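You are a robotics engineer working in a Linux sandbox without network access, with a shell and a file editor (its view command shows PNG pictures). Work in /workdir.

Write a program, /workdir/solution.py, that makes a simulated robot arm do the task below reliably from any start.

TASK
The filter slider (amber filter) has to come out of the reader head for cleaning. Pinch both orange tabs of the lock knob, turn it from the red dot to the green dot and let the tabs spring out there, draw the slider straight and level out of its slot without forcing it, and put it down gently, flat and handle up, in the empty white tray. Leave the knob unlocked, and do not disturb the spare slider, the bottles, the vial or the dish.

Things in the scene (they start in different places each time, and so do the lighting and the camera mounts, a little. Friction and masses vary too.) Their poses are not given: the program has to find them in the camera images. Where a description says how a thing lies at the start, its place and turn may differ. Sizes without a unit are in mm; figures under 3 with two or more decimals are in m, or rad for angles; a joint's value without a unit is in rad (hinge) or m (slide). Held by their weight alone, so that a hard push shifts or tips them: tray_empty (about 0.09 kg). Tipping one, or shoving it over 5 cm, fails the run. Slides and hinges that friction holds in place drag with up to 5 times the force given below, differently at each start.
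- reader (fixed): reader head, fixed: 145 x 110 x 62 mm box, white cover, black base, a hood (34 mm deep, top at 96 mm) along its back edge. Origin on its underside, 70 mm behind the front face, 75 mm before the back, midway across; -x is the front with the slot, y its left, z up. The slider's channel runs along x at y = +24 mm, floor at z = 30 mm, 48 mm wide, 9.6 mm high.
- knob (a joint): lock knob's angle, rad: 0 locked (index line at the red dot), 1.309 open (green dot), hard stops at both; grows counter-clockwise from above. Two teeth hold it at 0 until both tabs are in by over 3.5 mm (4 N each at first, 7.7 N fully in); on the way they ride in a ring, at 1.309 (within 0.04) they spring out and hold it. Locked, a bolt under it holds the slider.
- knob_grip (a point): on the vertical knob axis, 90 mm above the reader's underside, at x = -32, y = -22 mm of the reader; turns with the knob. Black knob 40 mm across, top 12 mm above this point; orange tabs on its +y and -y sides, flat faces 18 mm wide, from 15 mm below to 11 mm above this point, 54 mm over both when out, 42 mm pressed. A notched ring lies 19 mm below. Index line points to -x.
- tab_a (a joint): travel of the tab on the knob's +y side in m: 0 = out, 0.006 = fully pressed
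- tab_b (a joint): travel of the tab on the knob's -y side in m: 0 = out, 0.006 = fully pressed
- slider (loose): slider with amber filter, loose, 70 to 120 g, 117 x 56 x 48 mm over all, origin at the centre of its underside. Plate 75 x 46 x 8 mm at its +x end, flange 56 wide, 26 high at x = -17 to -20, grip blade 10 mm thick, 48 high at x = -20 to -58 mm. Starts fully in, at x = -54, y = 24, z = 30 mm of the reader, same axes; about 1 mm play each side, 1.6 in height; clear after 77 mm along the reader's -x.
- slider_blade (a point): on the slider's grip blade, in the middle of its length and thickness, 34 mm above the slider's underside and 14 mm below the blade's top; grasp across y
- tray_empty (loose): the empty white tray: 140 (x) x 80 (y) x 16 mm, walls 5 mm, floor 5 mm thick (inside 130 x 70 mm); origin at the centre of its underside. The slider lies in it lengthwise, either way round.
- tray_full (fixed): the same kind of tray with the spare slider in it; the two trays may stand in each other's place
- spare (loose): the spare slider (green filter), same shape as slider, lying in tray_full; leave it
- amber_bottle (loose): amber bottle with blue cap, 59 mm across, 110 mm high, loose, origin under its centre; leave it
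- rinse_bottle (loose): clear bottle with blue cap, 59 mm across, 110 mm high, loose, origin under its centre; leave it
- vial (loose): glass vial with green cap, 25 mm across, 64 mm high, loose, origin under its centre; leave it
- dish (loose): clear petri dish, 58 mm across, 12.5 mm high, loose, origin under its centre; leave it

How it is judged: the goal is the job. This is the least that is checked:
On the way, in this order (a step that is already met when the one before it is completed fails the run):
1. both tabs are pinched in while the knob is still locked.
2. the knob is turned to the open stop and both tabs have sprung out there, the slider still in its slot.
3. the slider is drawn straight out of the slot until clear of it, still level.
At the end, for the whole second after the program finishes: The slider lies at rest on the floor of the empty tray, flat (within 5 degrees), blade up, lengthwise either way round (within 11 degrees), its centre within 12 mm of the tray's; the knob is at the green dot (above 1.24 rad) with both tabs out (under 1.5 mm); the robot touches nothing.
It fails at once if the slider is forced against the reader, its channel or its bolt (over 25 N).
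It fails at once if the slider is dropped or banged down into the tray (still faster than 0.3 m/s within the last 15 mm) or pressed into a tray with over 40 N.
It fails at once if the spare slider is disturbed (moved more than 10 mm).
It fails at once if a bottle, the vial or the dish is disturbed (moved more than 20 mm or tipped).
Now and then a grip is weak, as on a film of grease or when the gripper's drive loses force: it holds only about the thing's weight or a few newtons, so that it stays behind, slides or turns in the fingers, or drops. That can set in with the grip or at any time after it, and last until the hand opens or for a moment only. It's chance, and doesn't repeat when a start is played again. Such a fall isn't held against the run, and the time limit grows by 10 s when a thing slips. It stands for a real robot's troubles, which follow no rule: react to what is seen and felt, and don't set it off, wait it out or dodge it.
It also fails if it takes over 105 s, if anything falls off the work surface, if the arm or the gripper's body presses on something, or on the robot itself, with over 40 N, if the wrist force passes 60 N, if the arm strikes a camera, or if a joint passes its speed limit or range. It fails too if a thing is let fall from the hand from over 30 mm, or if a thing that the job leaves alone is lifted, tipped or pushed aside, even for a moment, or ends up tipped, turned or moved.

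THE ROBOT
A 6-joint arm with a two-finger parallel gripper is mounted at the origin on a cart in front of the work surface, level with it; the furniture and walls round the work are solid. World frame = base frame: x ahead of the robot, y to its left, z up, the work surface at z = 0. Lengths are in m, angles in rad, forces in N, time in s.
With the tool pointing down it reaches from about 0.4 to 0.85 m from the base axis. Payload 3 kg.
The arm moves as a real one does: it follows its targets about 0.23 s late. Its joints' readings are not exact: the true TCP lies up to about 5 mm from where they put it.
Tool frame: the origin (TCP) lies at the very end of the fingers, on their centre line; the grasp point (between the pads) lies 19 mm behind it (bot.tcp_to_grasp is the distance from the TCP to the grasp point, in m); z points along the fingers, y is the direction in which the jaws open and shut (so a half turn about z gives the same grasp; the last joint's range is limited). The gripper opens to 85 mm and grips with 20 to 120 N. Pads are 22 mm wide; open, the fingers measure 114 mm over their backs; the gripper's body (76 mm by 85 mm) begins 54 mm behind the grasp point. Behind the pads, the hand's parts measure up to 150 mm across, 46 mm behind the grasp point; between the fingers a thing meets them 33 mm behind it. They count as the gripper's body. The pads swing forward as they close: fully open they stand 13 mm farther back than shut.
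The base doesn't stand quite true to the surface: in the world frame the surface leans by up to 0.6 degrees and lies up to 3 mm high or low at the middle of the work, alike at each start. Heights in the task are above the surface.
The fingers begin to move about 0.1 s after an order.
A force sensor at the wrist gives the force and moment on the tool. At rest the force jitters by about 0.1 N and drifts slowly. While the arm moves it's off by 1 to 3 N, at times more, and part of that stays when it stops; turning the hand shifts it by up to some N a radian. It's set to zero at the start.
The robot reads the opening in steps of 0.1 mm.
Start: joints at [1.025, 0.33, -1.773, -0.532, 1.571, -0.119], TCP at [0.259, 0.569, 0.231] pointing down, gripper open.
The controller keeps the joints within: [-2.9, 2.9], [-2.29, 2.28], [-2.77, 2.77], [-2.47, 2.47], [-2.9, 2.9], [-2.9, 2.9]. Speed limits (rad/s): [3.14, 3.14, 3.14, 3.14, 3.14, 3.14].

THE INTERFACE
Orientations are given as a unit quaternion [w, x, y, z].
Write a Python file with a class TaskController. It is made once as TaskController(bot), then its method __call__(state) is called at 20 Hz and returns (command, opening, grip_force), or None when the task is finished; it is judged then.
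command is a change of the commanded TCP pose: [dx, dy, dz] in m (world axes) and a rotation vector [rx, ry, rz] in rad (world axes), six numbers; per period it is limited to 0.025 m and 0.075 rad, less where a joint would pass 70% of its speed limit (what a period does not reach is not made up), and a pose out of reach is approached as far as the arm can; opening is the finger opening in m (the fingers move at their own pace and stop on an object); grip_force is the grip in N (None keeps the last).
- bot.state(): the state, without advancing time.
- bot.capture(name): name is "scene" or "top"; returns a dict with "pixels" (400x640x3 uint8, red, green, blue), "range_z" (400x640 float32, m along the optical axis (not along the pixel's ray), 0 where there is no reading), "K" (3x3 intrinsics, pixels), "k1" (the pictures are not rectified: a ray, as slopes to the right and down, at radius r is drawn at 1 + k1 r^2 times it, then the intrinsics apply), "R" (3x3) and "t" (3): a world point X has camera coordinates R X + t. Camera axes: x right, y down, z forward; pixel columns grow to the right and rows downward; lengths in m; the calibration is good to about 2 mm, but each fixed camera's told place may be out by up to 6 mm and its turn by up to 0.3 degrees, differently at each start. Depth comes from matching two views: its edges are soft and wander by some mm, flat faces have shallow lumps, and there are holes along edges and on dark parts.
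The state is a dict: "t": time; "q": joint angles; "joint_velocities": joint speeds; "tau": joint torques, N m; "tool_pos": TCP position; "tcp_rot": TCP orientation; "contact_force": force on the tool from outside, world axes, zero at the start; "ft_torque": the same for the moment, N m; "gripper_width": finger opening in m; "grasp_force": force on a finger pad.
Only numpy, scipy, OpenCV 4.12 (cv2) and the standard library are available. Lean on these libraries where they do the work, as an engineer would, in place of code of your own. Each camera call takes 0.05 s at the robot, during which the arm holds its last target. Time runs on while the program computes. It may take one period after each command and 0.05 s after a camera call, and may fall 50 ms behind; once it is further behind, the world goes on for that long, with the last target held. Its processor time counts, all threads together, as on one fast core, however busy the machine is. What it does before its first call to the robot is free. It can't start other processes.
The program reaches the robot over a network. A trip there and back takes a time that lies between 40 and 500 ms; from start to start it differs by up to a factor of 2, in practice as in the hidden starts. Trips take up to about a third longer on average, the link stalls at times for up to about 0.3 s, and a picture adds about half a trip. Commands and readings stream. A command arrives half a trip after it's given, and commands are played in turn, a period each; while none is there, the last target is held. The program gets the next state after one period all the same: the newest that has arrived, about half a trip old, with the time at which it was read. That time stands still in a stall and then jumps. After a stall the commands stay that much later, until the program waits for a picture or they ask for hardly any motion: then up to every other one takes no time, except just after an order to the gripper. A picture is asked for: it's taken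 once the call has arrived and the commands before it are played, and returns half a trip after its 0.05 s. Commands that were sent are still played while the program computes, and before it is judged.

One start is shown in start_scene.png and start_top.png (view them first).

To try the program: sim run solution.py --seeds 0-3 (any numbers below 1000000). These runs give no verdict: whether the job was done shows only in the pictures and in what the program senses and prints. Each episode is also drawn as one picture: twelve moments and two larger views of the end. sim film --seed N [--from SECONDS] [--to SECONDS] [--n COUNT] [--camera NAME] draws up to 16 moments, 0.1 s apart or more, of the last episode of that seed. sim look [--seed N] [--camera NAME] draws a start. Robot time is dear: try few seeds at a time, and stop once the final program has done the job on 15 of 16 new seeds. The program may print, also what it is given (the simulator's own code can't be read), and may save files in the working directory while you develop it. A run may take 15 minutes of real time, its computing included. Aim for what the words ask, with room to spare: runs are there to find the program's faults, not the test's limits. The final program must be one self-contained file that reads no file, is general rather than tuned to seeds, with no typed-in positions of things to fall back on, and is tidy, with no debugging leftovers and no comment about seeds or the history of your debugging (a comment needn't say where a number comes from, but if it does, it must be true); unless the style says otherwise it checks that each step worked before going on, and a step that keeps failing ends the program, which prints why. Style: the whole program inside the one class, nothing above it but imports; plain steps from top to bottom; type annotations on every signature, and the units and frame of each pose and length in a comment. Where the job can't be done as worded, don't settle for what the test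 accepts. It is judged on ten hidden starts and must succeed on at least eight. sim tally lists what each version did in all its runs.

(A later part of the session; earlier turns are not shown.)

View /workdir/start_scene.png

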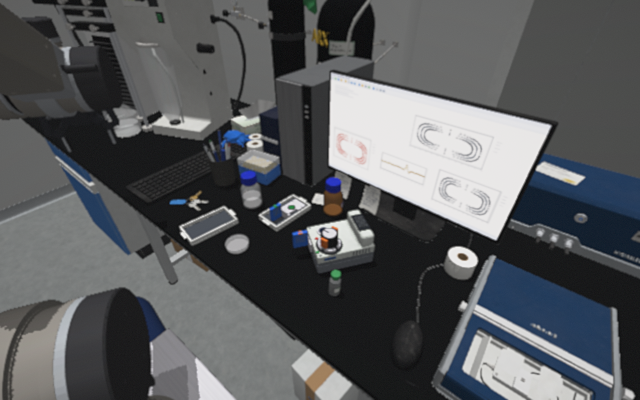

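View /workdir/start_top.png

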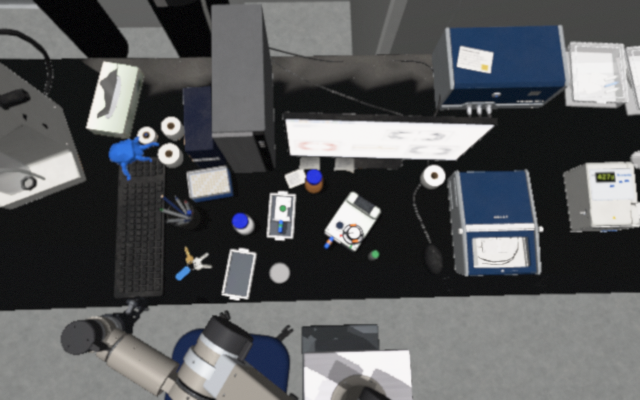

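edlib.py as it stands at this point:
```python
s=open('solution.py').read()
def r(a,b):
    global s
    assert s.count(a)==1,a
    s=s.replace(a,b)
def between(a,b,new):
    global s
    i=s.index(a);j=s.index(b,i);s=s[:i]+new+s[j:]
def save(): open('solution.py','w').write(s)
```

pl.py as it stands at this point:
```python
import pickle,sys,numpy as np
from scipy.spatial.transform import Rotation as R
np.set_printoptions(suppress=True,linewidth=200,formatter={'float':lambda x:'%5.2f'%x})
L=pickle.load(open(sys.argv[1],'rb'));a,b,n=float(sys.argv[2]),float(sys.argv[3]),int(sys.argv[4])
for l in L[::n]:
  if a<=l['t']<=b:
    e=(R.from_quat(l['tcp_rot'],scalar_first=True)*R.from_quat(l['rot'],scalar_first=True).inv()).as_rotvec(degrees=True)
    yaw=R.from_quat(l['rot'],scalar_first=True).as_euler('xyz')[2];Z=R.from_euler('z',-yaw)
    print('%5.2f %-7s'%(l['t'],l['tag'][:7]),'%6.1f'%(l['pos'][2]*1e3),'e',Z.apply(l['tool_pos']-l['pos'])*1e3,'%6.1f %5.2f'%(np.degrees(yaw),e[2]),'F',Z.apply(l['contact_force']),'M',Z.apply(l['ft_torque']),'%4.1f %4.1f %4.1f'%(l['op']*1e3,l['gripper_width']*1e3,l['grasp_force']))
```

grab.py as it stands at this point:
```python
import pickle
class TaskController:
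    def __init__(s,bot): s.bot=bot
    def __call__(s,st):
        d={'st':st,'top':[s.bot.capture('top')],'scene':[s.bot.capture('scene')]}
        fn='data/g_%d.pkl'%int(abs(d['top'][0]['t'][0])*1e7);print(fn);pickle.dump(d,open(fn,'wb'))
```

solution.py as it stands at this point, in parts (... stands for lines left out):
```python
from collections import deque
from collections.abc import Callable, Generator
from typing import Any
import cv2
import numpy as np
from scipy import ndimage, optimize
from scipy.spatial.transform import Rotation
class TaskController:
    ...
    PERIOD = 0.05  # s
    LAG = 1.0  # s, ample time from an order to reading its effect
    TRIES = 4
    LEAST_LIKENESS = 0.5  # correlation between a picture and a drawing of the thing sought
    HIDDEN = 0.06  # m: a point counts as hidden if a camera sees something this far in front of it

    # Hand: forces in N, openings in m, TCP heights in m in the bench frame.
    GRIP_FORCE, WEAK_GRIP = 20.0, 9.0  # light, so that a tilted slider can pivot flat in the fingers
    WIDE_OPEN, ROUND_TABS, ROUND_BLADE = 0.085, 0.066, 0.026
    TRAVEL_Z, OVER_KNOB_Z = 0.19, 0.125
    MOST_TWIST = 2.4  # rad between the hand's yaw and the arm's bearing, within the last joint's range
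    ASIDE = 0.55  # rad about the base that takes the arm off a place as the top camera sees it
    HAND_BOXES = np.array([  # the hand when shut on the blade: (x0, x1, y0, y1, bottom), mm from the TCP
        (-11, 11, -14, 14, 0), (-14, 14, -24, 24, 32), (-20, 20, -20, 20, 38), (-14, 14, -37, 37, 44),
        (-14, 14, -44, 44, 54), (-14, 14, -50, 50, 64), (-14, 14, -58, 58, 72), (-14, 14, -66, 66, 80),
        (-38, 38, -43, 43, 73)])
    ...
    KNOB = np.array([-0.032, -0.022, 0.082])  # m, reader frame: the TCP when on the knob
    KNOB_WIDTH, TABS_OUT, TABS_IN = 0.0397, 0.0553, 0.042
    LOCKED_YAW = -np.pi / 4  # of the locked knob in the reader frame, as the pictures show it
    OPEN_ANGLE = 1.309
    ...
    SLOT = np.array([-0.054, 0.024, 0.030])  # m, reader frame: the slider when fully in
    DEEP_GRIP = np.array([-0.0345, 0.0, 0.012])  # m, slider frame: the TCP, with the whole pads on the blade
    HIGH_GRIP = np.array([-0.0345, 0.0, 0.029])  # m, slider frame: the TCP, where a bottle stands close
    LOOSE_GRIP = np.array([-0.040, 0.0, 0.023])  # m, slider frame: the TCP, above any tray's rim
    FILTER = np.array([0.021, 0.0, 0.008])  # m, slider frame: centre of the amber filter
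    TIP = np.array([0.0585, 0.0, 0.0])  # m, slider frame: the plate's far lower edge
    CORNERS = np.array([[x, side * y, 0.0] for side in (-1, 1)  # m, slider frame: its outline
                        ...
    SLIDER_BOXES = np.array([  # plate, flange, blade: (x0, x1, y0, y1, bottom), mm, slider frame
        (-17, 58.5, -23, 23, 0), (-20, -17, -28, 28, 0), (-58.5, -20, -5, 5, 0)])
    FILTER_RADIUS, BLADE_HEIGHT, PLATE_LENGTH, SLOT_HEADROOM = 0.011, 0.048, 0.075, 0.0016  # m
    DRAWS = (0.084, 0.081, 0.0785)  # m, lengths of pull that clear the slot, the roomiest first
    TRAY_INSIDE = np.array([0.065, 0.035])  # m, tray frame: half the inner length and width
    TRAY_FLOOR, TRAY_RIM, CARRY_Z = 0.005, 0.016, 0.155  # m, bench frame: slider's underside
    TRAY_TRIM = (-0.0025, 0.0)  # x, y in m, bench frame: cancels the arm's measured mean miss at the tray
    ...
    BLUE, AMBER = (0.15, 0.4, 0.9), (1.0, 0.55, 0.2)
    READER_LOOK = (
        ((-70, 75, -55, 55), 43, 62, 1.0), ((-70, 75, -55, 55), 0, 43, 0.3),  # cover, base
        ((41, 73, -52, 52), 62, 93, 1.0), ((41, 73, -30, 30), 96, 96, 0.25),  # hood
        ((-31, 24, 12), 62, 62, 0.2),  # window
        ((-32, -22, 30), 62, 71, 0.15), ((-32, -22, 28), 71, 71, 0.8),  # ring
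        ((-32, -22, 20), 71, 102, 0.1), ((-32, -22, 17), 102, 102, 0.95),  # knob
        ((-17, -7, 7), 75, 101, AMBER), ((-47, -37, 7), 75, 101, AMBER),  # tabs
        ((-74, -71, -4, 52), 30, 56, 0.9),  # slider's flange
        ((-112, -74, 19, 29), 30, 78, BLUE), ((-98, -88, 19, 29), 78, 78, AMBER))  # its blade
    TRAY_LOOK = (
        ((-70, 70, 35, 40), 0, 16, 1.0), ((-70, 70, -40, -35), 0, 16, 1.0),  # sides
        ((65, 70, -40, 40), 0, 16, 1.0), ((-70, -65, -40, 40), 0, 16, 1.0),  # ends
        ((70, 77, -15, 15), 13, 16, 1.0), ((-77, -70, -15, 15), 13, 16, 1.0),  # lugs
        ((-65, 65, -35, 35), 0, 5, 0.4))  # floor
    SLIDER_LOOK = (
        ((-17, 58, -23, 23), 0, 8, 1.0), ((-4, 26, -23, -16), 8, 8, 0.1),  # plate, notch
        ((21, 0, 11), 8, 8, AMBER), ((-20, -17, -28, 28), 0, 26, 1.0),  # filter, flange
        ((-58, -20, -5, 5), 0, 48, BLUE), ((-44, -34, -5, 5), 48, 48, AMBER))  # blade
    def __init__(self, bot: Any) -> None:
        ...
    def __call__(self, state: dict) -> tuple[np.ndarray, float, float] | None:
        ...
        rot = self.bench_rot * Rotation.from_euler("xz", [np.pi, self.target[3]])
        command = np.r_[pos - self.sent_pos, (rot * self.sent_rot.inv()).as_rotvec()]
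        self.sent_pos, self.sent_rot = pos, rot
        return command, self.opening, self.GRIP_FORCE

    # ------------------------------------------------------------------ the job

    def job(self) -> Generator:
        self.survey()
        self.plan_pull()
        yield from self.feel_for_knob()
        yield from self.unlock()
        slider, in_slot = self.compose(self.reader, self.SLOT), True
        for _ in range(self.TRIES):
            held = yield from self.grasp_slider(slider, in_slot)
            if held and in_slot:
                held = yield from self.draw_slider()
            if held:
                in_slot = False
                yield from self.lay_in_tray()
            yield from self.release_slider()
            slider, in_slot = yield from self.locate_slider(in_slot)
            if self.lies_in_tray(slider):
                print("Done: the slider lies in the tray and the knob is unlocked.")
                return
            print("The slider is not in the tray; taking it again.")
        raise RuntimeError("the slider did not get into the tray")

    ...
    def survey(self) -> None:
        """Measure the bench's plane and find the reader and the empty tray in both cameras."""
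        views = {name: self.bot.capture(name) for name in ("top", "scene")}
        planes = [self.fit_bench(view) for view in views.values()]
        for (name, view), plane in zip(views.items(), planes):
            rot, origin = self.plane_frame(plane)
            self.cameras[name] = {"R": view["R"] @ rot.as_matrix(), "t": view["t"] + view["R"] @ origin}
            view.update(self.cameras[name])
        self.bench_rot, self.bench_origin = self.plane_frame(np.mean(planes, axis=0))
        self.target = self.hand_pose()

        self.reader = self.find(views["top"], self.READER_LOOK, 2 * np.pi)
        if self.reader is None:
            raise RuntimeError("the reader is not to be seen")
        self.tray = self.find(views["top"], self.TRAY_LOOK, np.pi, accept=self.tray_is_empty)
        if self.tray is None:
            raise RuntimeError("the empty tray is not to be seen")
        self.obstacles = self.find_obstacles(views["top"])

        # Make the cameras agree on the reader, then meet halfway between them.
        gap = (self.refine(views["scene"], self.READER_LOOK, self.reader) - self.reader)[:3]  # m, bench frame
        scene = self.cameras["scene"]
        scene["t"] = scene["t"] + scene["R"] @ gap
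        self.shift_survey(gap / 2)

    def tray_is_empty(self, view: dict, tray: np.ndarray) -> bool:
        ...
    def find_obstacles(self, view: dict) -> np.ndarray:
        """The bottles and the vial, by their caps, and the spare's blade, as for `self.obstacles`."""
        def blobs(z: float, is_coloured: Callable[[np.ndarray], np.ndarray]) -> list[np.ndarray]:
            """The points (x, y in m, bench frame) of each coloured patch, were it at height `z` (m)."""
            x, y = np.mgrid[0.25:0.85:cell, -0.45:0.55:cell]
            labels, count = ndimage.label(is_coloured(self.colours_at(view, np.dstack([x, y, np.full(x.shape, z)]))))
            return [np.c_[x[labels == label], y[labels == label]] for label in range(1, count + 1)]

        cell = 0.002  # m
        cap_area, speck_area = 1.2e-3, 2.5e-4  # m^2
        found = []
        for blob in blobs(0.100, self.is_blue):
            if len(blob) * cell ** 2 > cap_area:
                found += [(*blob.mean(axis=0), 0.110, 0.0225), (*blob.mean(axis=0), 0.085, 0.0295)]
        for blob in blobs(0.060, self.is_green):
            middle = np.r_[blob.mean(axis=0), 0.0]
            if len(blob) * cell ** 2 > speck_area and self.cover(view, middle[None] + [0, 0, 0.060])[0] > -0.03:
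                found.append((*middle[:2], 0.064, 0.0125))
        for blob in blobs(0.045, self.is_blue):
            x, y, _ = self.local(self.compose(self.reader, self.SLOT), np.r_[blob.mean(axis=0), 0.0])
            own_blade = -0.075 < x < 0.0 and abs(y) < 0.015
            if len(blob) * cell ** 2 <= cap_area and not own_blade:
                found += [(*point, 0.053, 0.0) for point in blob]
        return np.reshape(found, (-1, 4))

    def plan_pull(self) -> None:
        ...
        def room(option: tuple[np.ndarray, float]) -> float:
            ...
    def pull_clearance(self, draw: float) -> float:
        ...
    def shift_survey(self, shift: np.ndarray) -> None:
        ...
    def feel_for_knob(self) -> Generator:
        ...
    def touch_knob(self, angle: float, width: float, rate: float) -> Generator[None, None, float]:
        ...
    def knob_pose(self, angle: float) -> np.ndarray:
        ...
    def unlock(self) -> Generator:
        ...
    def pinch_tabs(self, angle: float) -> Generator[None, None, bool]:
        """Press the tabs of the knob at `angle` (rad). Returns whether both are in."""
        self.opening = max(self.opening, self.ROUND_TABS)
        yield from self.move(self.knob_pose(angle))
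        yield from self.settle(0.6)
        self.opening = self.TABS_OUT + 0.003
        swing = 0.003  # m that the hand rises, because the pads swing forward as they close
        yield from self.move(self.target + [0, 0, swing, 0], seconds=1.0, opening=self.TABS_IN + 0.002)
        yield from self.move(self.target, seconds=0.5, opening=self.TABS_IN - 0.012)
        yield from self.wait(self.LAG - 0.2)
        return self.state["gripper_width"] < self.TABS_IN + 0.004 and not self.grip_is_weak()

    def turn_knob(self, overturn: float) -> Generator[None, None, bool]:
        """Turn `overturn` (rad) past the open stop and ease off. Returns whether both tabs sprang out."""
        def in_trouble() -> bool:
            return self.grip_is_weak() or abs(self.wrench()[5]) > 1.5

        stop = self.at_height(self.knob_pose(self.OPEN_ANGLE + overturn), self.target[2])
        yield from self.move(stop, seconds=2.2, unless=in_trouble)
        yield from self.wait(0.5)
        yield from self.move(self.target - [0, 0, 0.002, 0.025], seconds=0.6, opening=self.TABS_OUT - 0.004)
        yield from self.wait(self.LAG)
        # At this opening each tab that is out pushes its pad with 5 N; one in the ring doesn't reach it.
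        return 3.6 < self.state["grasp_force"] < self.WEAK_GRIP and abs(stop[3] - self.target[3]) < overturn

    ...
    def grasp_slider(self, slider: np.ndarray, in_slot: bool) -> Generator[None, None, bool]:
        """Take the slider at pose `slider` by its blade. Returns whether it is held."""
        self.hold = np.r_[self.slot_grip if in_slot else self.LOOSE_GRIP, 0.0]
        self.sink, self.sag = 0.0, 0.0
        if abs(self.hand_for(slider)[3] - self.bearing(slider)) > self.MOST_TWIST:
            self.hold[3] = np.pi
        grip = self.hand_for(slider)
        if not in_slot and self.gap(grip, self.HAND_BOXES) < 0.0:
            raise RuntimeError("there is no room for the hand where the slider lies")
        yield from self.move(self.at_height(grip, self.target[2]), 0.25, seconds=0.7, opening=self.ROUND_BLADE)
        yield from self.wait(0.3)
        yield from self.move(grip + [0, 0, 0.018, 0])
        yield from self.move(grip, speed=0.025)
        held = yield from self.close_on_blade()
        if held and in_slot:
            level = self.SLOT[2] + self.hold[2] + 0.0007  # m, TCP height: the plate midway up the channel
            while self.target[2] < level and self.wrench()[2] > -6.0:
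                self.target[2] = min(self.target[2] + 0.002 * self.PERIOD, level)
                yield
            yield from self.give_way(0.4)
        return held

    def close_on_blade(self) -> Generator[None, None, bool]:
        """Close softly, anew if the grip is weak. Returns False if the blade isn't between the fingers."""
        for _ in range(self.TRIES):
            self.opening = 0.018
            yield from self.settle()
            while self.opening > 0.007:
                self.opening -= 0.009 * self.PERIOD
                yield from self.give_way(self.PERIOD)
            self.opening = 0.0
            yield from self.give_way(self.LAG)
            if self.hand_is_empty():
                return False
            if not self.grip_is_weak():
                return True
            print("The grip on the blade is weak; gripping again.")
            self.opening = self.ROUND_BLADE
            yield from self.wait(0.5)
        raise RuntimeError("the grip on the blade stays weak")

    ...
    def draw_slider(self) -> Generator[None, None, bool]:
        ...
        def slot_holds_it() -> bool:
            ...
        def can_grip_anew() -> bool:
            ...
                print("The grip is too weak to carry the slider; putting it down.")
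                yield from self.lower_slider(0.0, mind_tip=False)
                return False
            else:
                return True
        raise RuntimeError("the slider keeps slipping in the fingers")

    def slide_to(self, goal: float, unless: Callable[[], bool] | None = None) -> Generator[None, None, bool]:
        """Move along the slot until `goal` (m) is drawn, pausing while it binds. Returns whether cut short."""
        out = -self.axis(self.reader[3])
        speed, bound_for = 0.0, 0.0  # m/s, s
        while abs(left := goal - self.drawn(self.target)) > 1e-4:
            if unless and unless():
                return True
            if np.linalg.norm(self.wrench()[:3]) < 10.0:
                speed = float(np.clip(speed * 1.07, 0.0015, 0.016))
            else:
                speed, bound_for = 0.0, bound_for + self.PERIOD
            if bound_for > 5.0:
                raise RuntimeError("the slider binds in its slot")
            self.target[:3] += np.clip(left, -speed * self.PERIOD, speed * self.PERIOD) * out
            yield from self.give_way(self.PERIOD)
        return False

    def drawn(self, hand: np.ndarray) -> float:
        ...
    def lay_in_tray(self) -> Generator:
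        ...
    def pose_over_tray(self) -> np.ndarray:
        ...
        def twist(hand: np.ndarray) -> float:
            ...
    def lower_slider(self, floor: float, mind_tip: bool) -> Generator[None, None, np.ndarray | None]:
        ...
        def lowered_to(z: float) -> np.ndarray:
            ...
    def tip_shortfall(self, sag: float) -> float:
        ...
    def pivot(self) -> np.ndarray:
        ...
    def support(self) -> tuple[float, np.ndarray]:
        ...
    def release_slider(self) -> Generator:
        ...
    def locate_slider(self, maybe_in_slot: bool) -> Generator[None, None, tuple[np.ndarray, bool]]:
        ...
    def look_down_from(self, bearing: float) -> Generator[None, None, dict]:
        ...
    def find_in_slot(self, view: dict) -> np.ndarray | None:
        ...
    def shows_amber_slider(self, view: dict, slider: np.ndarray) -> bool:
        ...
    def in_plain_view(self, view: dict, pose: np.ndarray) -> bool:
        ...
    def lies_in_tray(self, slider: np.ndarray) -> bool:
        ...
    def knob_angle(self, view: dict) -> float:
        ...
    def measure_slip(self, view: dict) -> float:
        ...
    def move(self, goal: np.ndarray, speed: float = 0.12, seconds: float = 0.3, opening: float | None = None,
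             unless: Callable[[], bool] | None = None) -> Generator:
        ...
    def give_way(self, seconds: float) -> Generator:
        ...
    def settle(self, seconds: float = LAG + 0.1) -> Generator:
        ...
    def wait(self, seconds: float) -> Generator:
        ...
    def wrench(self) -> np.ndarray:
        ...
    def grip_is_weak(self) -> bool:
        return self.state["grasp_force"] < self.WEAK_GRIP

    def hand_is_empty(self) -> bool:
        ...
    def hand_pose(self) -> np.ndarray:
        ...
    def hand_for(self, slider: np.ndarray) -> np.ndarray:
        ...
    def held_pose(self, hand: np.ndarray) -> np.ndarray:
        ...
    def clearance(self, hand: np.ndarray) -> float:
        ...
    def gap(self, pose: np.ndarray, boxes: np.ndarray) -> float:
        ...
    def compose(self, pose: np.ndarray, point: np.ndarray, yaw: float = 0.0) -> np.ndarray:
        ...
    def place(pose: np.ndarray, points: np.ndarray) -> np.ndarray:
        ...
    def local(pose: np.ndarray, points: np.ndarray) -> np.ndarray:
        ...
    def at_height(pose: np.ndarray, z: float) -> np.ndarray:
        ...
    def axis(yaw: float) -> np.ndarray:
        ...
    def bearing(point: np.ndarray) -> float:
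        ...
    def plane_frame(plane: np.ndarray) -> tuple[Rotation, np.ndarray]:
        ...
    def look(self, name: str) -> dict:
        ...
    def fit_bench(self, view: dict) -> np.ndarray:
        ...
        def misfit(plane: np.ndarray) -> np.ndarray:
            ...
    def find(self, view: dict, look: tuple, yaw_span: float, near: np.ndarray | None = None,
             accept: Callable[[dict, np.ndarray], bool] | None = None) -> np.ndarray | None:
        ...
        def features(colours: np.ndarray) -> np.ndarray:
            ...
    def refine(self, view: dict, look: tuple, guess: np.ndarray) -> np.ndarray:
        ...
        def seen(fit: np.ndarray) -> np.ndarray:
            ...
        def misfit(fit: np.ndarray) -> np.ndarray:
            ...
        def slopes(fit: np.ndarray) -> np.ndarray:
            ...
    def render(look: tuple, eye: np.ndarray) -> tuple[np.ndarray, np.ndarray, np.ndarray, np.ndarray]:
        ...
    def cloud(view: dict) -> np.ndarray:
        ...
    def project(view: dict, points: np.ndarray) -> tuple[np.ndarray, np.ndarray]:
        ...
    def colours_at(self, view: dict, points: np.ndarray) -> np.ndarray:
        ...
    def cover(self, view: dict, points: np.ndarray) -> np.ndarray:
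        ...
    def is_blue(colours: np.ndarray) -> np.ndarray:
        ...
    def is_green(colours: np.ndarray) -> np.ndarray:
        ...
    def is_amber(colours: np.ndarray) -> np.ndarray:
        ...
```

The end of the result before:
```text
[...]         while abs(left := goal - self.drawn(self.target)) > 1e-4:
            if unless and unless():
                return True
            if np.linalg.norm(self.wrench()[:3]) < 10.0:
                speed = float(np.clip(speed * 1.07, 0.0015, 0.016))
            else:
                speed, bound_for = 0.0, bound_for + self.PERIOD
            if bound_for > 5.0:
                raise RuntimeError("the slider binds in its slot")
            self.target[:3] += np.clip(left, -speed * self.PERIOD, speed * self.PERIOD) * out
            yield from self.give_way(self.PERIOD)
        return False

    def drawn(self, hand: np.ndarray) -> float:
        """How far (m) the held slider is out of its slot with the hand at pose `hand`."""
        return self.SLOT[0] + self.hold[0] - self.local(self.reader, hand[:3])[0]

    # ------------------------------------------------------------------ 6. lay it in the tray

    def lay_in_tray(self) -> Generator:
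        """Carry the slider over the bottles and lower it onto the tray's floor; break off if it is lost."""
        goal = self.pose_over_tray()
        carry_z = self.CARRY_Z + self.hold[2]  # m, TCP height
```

```bash
cd /workdir; cat > ed.py <<'E'
from edlib import *
r("    GRIP_FORCE, WEAK_GRIP = 20.0, 9.0  # light, so that a tilted slider can pivot flat in the fingers\n",
"""    GRIP_FORCE = 20.0  # light, so that a tilted slider can pivot flat in the fingers
    LEAST_GRIP, LEAST_PINCH = 16.0, 9.0  # pad forces of a sound hold on the blade and on the tabs
""")
r("self.TABS_IN + 0.004 and not self.grip_is_weak()",'self.TABS_IN + 0.004 and self.state["grasp_force"] > self.LEAST_PINCH')
r("return self.grip_is_weak() or abs(self.wrench()[5]) > 1.5",'return self.state["grasp_force"] < self.LEAST_PINCH or abs(self.wrench()[5]) > 1.5  # N m')
r('< self.WEAK_GRIP and abs','< self.LEAST_PINCH and abs')
r("self.WEAK_GRIP","self.LEAST_GRIP")
between("            level = self.SLOT[2]","        return held","            yield from self.level_in_slot()\n")
r("    def slide_to",'''    def level_in_slot(self) -> Generator:
        """Raise the held slider off the channel's floor to midway up its play."""
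        level = self.SLOT[2] + self.hold[2] + 0.0007  # m, TCP height
        while self.target[2] < level and self.wrench()[2] > -6.0:
            self.target[2] = min(self.target[2] + 0.002 * self.PERIOD, level)
            yield
        yield from self.give_way(0.4)

    def slide_to''')
r('''                yield from self.wait(0.5)
                if not (yield from self.close_on_blade()):
                    return False
''','''                yield from self.move(self.at_height(self.target, self.SLOT[2] + self.hold[2]), seconds=0.5)
                if not (yield from self.close_on_blade()):
                    return False
                yield from self.level_in_slot()
''')
r("Measure the bench's plane and find the reader and the empty tray in both cameras.","Measure the bench's plane and find the reader, the empty tray and what stands about.")
r("        for blob in blobs(0.060, self.is_green):\n","        for blob in blobs(0.060, self.is_green):  # the spare's filter is green too, but lies far lower\n")
r("(*blob.mean(axis=0), 0.085, 0.0295)]\n","(*blob.mean(axis=0), 0.085, 0.0295)]  # cap, body\n")
r("    def job(self) -> Generator:\n",'    def job(self) -> Generator:\n        """The whole task; a slider that is lost on the way is found and taken again."""\n')
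save()
E
python3 ed.py; awk 'length>120' solution.py; sim run solution.py --seeds 1000-1007 | grep -v -e printed
```

```text
seed 1000: ran (66.72 s, 2.91 s of it while the program computed)
  peaks (forces smoothed over 0.04 s; joint_speed as a share of its limit): {'wrist_N': 27.4, 'joint_speed': 0.42}
    Done: the slider lies in the tray and the knob is unlocked.
seed 1001: ran (64.93 s, 2.88 s of it while the program computed)
  peaks (forces smoothed over 0.04 s; joint_speed as a share of its limit): {'wrist_N': 14.55, 'joint_speed': 0.42}
    Done: the slider lies in the tray and the knob is unlocked.
seed 1002: ran (3.93 s, 1.58 s of it while the program computed)
  peaks (forces smoothed over 0.04 s; joint_speed as a share of its limit): {'wrist_N': 0.02, 'joint_speed': 0.0}
    Stopped: something stands in the slider's way and would be pushed aside.
seed 1003: ran (67.16 s, 3.28 s of it while the program computed)
  peaks (forces smoothed over 0.04 s; joint_speed as a share of its limit): {'wrist_N': 18.31, 'joint_speed': 0.42}
    Done: the slider lies in the tray and the knob is unlocked.
seed 1004: ran (64.9 s, 3.26 s of it while the program computed)
  peaks (forces smoothed over 0.04 s; joint_speed as a share of its limit): {'wrist_N': 22.4, 'joint_speed': 0.42}
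    Done: the slider lies in the tray and the knob is unlocked.
seed 1005: ran (62.08 s, 3.47 s of it while the program computed)
  peaks (forces smoothed over 0.04 s; joint_speed as a share of its limit): {'wrist_N': 16.26, 'joint_speed': 0.42}
    Done: the slider lies in the tray and the knob is unlocked.
seed 1006: ran (66.52 s, 3.0 s of it while the program computed)
  peaks (forces smoothed over 0.04 s; joint_speed as a share of its limit): {'wrist_N': 15.13, 'joint_speed': 0.41}
    Done: the slider lies in the tray and the knob is unlocked.
seed 1007: ran (42.71 s, 2.14 s of it while the program computed)
  peaks (forces smoothed over 0.04 s; joint_speed as a share of its limit): {'wrist_N': 20.87, 'joint_speed': 0.42}
    Stopped: the slider binds in its slot.
seed 1000 drawn, picture: /workdir/pics/film_97_1000.png
seed 1001 drawn, picture: /workdir/pics/film_97_1001.png
seed 1003 drawn, picture: /workdir/pics/film_97_1003.png
seed 1004 drawn, picture: /workdir/pics/film_97_1004.png
seed 1005 drawn, picture: /workdir/pics/film_97_1005.png
seed 1006 drawn, picture: /workdir/pics/film_97_1006.png
seed 1007 drawn, picture: /workdir/pics/film_97_1007.png
8 run
```

View /workdir/pics/film_97_1007.png

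```bash
cd /workdir; cat solution.py tail.py > dev.py; sim run dev.py --seeds 1007 | tee o.txt; id=$(grep -oP 'id \K\S+' o.txt); python3 pl.py data/log_$id.pkl 19 43 7
sim run grab.py --seeds 1002 > g.txt; mv $(grep -o 'data/g_.*pkl' g.txt) data/s1002.pkl; sim run grab.py --seeds 1007 > g.txt; mv $(grep -o 'data/g_.*pkl' g.txt) data/s1007.pkl
sed "s/'L%.2f %.2f'%(.*p.tray)\[0\]),//; s/range(60)/[1002,1007]/; s/\.0022/.0008/g; \$d" v2.py > v7.py; echo "cv2.imwrite('pics/a.png',grid([r[1] for r in R],2))" >> v7.py; python3 v7.py
```

View /workdir/pics/a.png

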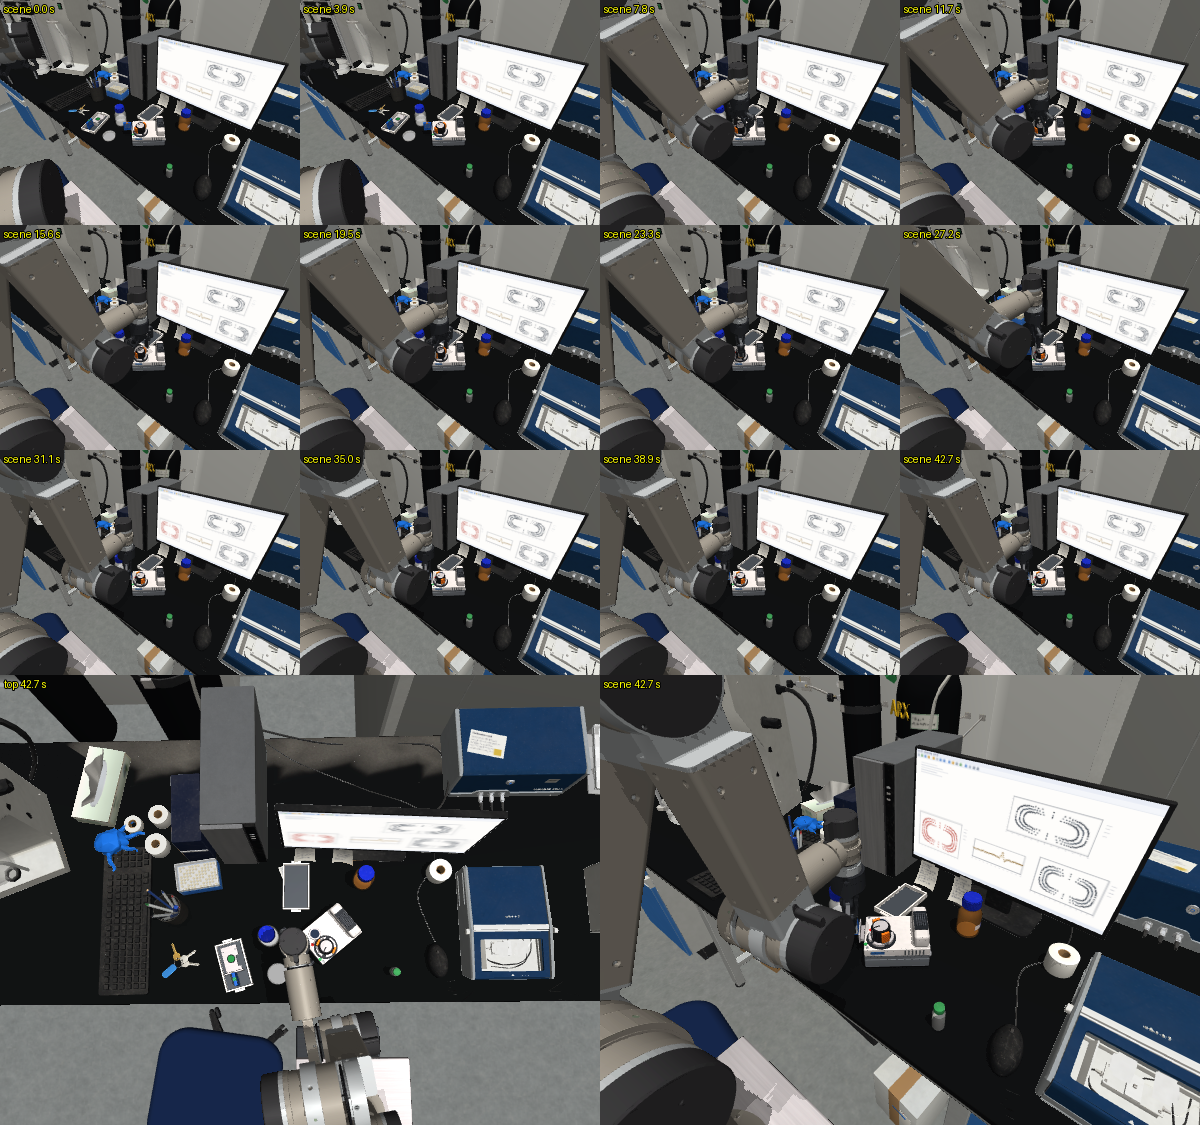

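```text
seed 1007: ran (44.46 s, 1.67 s of it while the program computed)
  peaks (forces smoothed over 0.04 s; joint_speed as a share of its limit): {'wrist_N': 19.56, 'joint_speed': 0.42}
  printed:
    id 494_89 [494.7  58.4   0.  -51.2] [642.9 151.9   0.   -0.9]
    The grip on the blade is weak; gripping again.
    Stopped: the slider binds in its slot.
    grip12 draw84.0 feel_f@0 unlock@17 grasp_@26 draw_s@36 end@43
    {'feel_f': 16, 'unlock': 22, 'grasp_': 9, 'draw_s': 17, 'end': 12}
seed 1007 drawn, picture: /workdir/pics/film_98_1007.png
1 run
19.07 unlock    88.9 e [-0.42  0.01 -2.34]  -96.2  0.00 F [ 0.04 -0.18  0.03] M [ 0.01 -0.01 -0.01] 44.4 56.9  0.0
19.48 unlock    89.0 e [-0.39 -0.11 -2.97]  -96.2  0.00 F [-0.40  0.01 12.07] M [ 0.07  0.03 -0.03] 37.0 49.2  5.7
19.82 unlock    89.0 e [-0.38 -0.53 -2.53]  -96.2  0.00 F [-1.65  1.07  9.76] M [ 0.20  0.27  0.06] 30.0 44.4  7.6
20.18 unlock    89.0 e [-0.41 -0.08 -1.95]  -96.2  0.00 F [-0.19  2.44 11.66] M [ 0.43 -0.01  0.02] 30.0 41.8 19.4
20.50 unlock    89.0 e [-0.39 -0.08 -1.95]  -96.2  0.00 F [-0.08  2.33 11.70] M [ 0.43 -0.02  0.03] 30.0 41.8 19.5
20.86 unlock    89.0 e [-0.42 -0.03 -1.94]  -90.9 -5.24 F [ 0.02  2.41 11.68] M [ 0.44 -0.04  0.03] 30.0 41.8 19.5
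21.23 unlock    89.0 e [-0.41  0.05 -1.96]  -77.7 -18.49 F [ 0.70  2.33 11.80] M [ 0.40 -0.13  0.02] 30.0 41.8 19.5
21.55 unlock    89.0 e [-0.38  0.19 -1.93]  -60.2 -33.00 F [ 1.18  1.12 11.43] M [ 0.19 -0.19 -0.13] 30.0 41.8 20.4
21.93 unlock    89.0 e [-0.30  0.28 -1.95]  -42.1 -39.19 F [-1.14 -1.76 12.70] M [-0.37  0.17 -0.16] 30.0 41.8 20.7
22.23 unlock    89.0 e [-0.19  0.25 -1.96]  -27.3 -41.10 F [-5.15 -1.98 13.63] M [-0.44  0.80 -0.20] 30.0 41.8 20.9
22.62 unlock    89.0 e [-0.17  0.17 -2.00]  -19.4 -29.12 F [-9.41 -3.60 14.18] M [-0.81  1.38 -0.27] 30.0 41.8 21.2
22.94 unlock    89.0 e [-0.14  0.12 -2.00]  -18.9 -14.52 F [-10.96 -6.52 15.09] M [-1.34  1.52 -0.31] 30.0 41.8 21.2
23.29 unlock    88.8 e [-0.11  0.03 -1.86]  -19.0 -3.48 F [-12.02 -7.11 15.85] M [-1.44  1.54 -0.29] 31.6 41.8 21.1
23.62 unlock    87.3 e [-0.09 -0.04 -0.33]  -20.1  0.57 F [-12.51 -6.85 16.42] M [-1.20  1.59 -0.65] 48.0 41.8 23.1
24.02 unlock    87.0 e [-0.10 -0.04 -0.02]  -20.3  1.04 F [-12.34 -7.13 16.20] M [-1.23  1.58 -0.74] 51.3 41.8 23.5
24.36 unlock    87.0 e [-0.20 -0.03 -0.11]  -20.3  0.56 F [-4.38 -1.24 -10.49] M [ 0.07  0.13 -0.29] 51.3 49.5  5.2
24.73 unlock    87.0 e [ 1.19  0.71  1.52]  -20.3  0.11 F [-9.09 -1.64 -8.03] M [-0.02  1.08 -0.24] 51.3 51.3  4.8
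25.07 unlock    87.0 e [ 1.20  0.72  1.55]  -20.3  0.09 F [-9.30 -1.59 -8.48] M [-0.00  1.13 -0.20] 66.0 51.3  4.8
25.42 unlock   112.4 e [ 1.29  0.83 -23.93]  -20.3  0.08 F [-9.23 -1.49 -8.40] M [ 0.00  1.14 -0.22] 66.0 51.3  4.8
25.77 grasp_s  129.0 e [ 7.14 -12.18 -40.59]  -26.4  6.19 F [-3.50 -1.60  0.31] M [ 0.04  0.03 -0.15] 58.1 66.0  0.0
26.11 grasp_s  129.2 e [45.44 -45.02 -35.78]  -47.5 27.29 F [-2.64 -3.17 -0.90] M [ 0.01  0.03 -0.18] 30.7 66.0  0.0
26.47 grasp_s  129.2 e [51.85 -45.59 -7.05]  -51.2 28.20 F [-2.16 -2.42 -0.12] M [-0.00  0.01 -0.17] 26.0 58.6  0.0
26.73 grasp_s  101.2 e [30.10 -26.67 26.35]  -51.2 15.71 F [-1.78 -1.86 -0.75] M [-0.01  0.03 -0.13] 26.0 38.0  0.0
27.12 grasp_s   64.0 e [ 3.39 -4.52 65.73]  -51.2  1.11 F [-2.52 -1.08 -0.31] M [ 0.02  0.03 -0.09] 26.0 26.1  0.0
27.52 grasp_s   54.3 e [ 1.78  1.95 63.42]  -51.2  0.00 F [-0.90 -0.73  1.08] M [ 0.05  0.01 -0.12] 26.0 26.1  0.0
27.82 grasp_s   46.2 e [ 1.94  2.67 33.07]  -51.2 -0.04 F [-2.48 -1.78 -0.29] M [ 0.01  0.00 -0.08] 26.0 26.1  0.0
28.22 grasp_s   46.2 e [ 0.45  0.71 13.53]  -51.2 -0.01 F [-2.43 -1.35  0.49] M [ 0.02  0.02 -0.08] 18.0 26.1  0.0
28.57 grasp_s   46.2 e [-0.18  0.36  2.74]  -51.2  0.00 F [-2.06 -1.22 -0.54] M [ 0.01  0.01 -0.10] 18.0 26.1  0.0
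28.89 grasp_s   46.2 e [-0.22  0.30  0.73]  -51.2  0.01 F [-1.95 -1.29 -0.15] M [ 0.01  0.03 -0.08] 18.0 18.0  0.0
29.27 grasp_s   46.2 e [-0.23  0.29  0.58]  -51.2  0.01 F [-0.09 -0.15  0.05] M [-0.00 -0.02  0.00] 15.3 18.0  0.0
29.58 grasp_s   46.2 e [-0.24  0.27  0.54]  -51.2  0.01 F [-0.05 -0.12  0.02] M [-0.00  0.00  0.01] 12.1 18.0  0.0
29.96 grasp_s   46.2 e [-0.23  0.28  0.56]  -51.2  0.00 F [ 0.09 -0.06  0.09] M [ 0.00 -0.01 -0.01]  9.0 14.8  0.0
30.31 grasp_s   46.2 e [-0.25  0.28  0.55]  -51.2  0.01 F [-0.00 -0.17  0.12] M [ 0.02 -0.00 -0.01]  0.0 12.1  0.0
30.65 grasp_s   46.3 e [-0.25  0.30  0.57]  -51.2  0.01 F [-1.10 -1.34  4.97] M [-0.14  0.10 -0.05]  0.0  9.8 20.7
31.00 grasp_s   46.3 e [-0.25  0.27  0.53]  -51.2  0.00 F [ 0.18 -0.31  0.09] M [-0.03 -0.04 -0.05]  0.0  9.9  4.3
31.38 grasp_s   46.3 e [-0.24  0.28  0.54]  -51.2  0.01 F [ 0.20 -0.26  0.16] M [-0.04 -0.02 -0.04] 26.0  9.9  4.2
31.73 grasp_s   46.3 e [-0.23  0.29  0.54]  -51.2  0.00 F [ 0.12 -0.41  0.07] M [-0.02 -0.04 -0.04] 26.0  9.9  4.2
32.08 grasp_s   46.3 e [-0.26  0.30  0.54]  -51.2  0.01 F [ 0.07  0.06  0.21] M [-0.02 -0.02 -0.00] 18.0 26.1  0.0
32.42 grasp_s   46.3 e [-0.26  0.27  0.53]  -51.2  0.01 F [-0.01 -0.10  0.04] M [-0.01 -0.02 -0.00] 18.0 23.6  0.0
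32.73 grasp_s   46.3 e [-0.25  0.28  0.53]  -51.2  0.01 F [ 0.03 -0.07  0.08] M [ 0.00 -0.00  0.01] 18.0 18.0  0.0
33.12 grasp_s   46.3 e [-0.24  0.28  0.53]  -51.2  0.01 F [ 0.09  0.02 -0.05] M [ 0.01  0.02  0.00] 15.3 18.0  0.0
33.47 grasp_s   46.3 e [-0.24  0.28  0.54]  -51.2  0.01 F [ 0.06 -0.13  0.11] M [ 0.02 -0.00 -0.01] 12.1 18.0  0.0
33.79 grasp_s   46.3 e [-0.24  0.28  0.54]  -51.2  0.01 F [-0.02  0.00  0.06] M [-0.01  0.00 -0.02]  9.0 15.3  0.0
34.13 grasp_s   46.3 e [-0.24  0.28  0.53]  -51.2  0.01 F [ 0.12 -0.08  0.03] M [-0.00 -0.01 -0.02]  0.0 12.7  0.0
34.49 grasp_s   46.3 e [-0.22  0.34  0.58]  -51.2  0.01 F [-1.97 -1.97  8.21] M [-0.20  0.22 -0.12]  0.0  9.8 20.7
34.84 grasp_s   46.3 e [-0.21  0.33  0.50]  -51.2  0.01 F [-1.97 -1.72  8.10] M [-0.20  0.21 -0.09]  0.0  9.8 20.6
35.21 grasp_s   46.7 e [-0.21  0.34  0.16]  -51.2  0.00 F [-2.02 -1.92  8.18] M [-0.20  0.22 -0.10]  0.0  9.8 20.6
35.48 grasp_s   47.0 e [-0.23  0.34 -0.14]  -51.2  0.01 F [-2.15 -1.71  8.05] M [-0.18  0.22 -0.09]  0.0  9.8 20.6
35.87 draw_sl   47.0 e [ 0.05  0.38 -0.18]  -51.2  0.01 F [-2.05 -1.77  8.04] M [-0.18  0.21 -0.10]  0.0  9.8 20.6
36.23 draw_sl   47.1 e [ 0.85  0.38 -0.26]  -51.2  0.01 F [-2.14 -1.82  8.15] M [-0.20  0.20 -0.11]  0.0  9.8 20.6
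36.62 draw_sl   47.2 e [ 2.12  0.39 -0.32]  -51.2 -0.05 F [-2.12 -1.43  7.88] M [-0.10  0.23 -0.04]  0.0  9.8 20.6
36.98 draw_sl   47.2 e [ 3.70  0.59 -0.35]  -51.2 -0.07 F [ 1.69 -1.70  5.78] M [-0.21 -0.47 -0.16]  0.0  9.8 20.4
37.32 draw_sl   47.3 e [ 2.82  0.39 -0.74]  -51.2 -0.06 F [ 3.03 -0.67 13.06] M [ 0.11 -0.89 -0.09]  0.0  9.8 21.4
37.64 draw_sl   47.4 e [ 1.14  0.40 -0.91]  -51.2 -0.06 F [ 2.81 -0.44 13.93] M [ 0.11 -0.94 -0.08]  0.0  9.8 21.4
38.02 draw_sl   47.5 e [ 0.12  0.29 -1.23]  -51.2 -0.05 F [ 2.69  0.43 12.68] M [ 0.27 -0.89 -0.05]  0.0  9.8 21.3
38.28 draw_sl   47.6 e [ 0.09  0.29 -1.31]  -51.2 -0.05 F [ 2.62  0.09 12.85] M [ 0.21 -0.88 -0.04]  0.0  9.8 21.3
38.73 draw_sl   47.7 e [ 0.08  0.31 -1.41]  -51.2 -0.05 F [ 2.56  0.06 12.92] M [ 0.20 -0.89 -0.03]  0.0  9.8 21.3
39.02 draw_sl   47.8 e [ 0.04  0.29 -1.54]  -51.2 -0.05 F [ 2.62  0.15 12.97] M [ 0.20 -0.92 -0.05]  0.0  9.8 21.3
39.34 draw_sl   47.9 e [ 0.07  0.31 -1.62]  -51.2 -0.05 F [ 2.53  0.04 12.96] M [ 0.21 -0.88 -0.03]  0.0  9.8 21.3
39.70 draw_sl   48.0 e [ 0.04  0.31 -1.73]  -51.2 -0.05 F [ 2.62  0.04 12.97] M [ 0.21 -0.90 -0.04]  0.0  9.8 21.3
40.12 draw_sl   48.1 e [ 0.06  0.32 -1.81]  -51.2 -0.05 F [ 2.64  0.11 12.83] M [ 0.21 -0.90 -0.04]  0.0  9.8 21.3
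40.42 draw_sl   48.2 e [ 0.04  0.31 -1.92]  -51.2 -0.05 F [ 2.63  0.11 12.88] M [ 0.22 -0.89 -0.03]  0.0  9.8 21.3
40.83 draw_sl   48.3 e [ 0.03  0.32 -2.02]  -51.2 -0.05 F [ 2.60  0.19 12.87] M [ 0.22 -0.92 -0.05]  0.0  9.8 21.3
41.16 draw_sl   48.4 e [ 0.02  0.32 -2.11]  -51.2 -0.05 F [ 2.76  0.10 12.47] M [ 0.22 -0.91 -0.04]  0.0  9.8 21.3
41.52 draw_sl   48.4 e [ 0.36 -0.12 -0.90]  -51.2 -0.05 F [ 0.58  0.59 -4.33] M [ 0.10  0.19  0.04]  0.0  9.8 19.5
41.87 draw_sl   48.3 e [ 1.04 -0.16  0.05]  -51.2 -0.05 F [ 2.03  1.27 -11.60] M [ 0.33  0.04  0.06]  0.0  9.8 19.3
42.21 draw_sl   48.2 e [ 0.51 -0.02  0.35]  -51.2  0.05 F [ 2.07 -0.89 -16.70] M [-0.02  0.00  0.00]  0.0  9.8 19.4
42.55 draw_sl   48.1 e [-0.15 -0.06  0.58]  -51.2  0.03 F [ 1.74  1.38 -12.24] M [ 0.35 -0.04  0.06]  0.0  9.8 20.1
1002 [589. -67.   0. -45.] [526. 312.   0.  -6.] 0.029 0.0785 pull -4.2 hand -4.2 tray 68.4 [2, 1, 367] something stands in the slider's way and would be pushed aside
1007 [495.  58.   0. -51.] [643. 152.   0.  -1.] 0.012 0.084 pull 11.8 hand 19.0 tray 59.8 [2, 1, 493]
```

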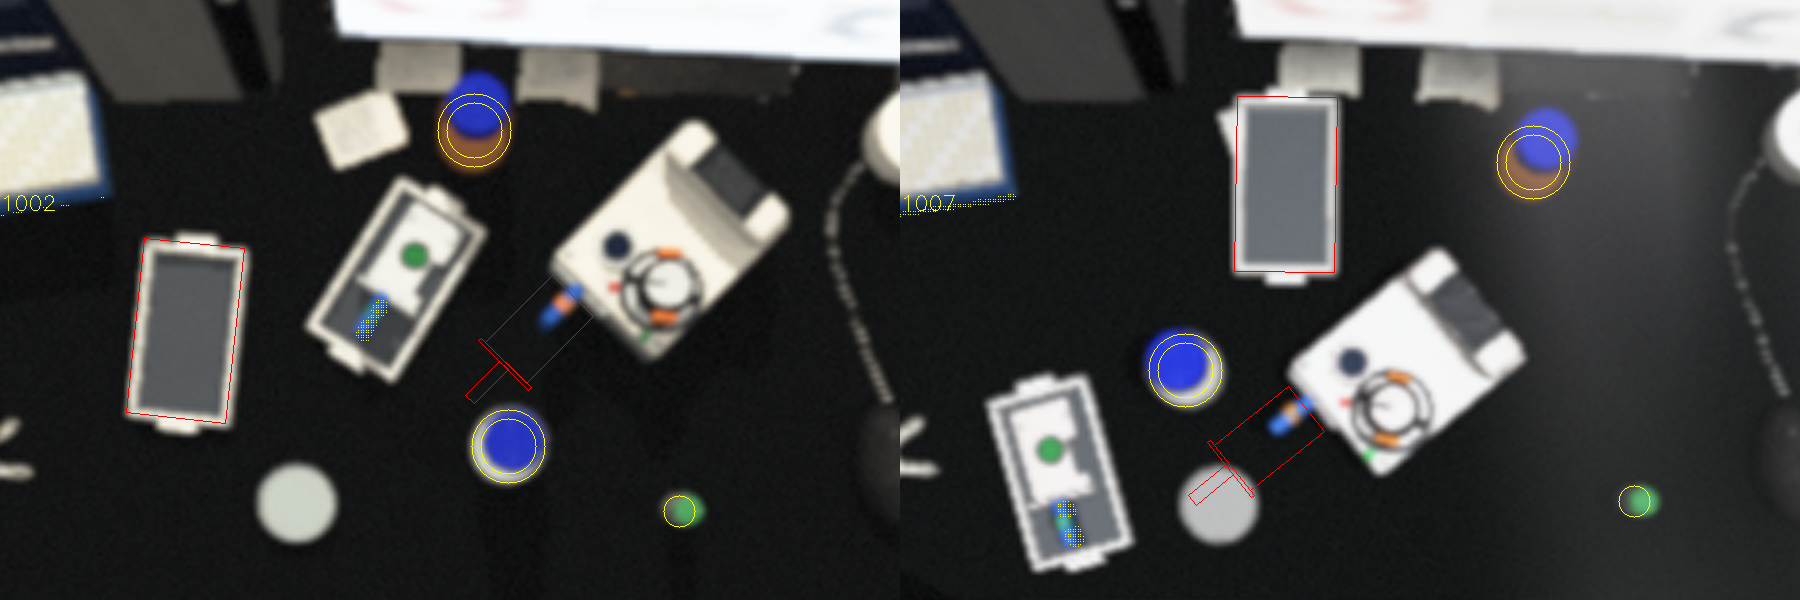

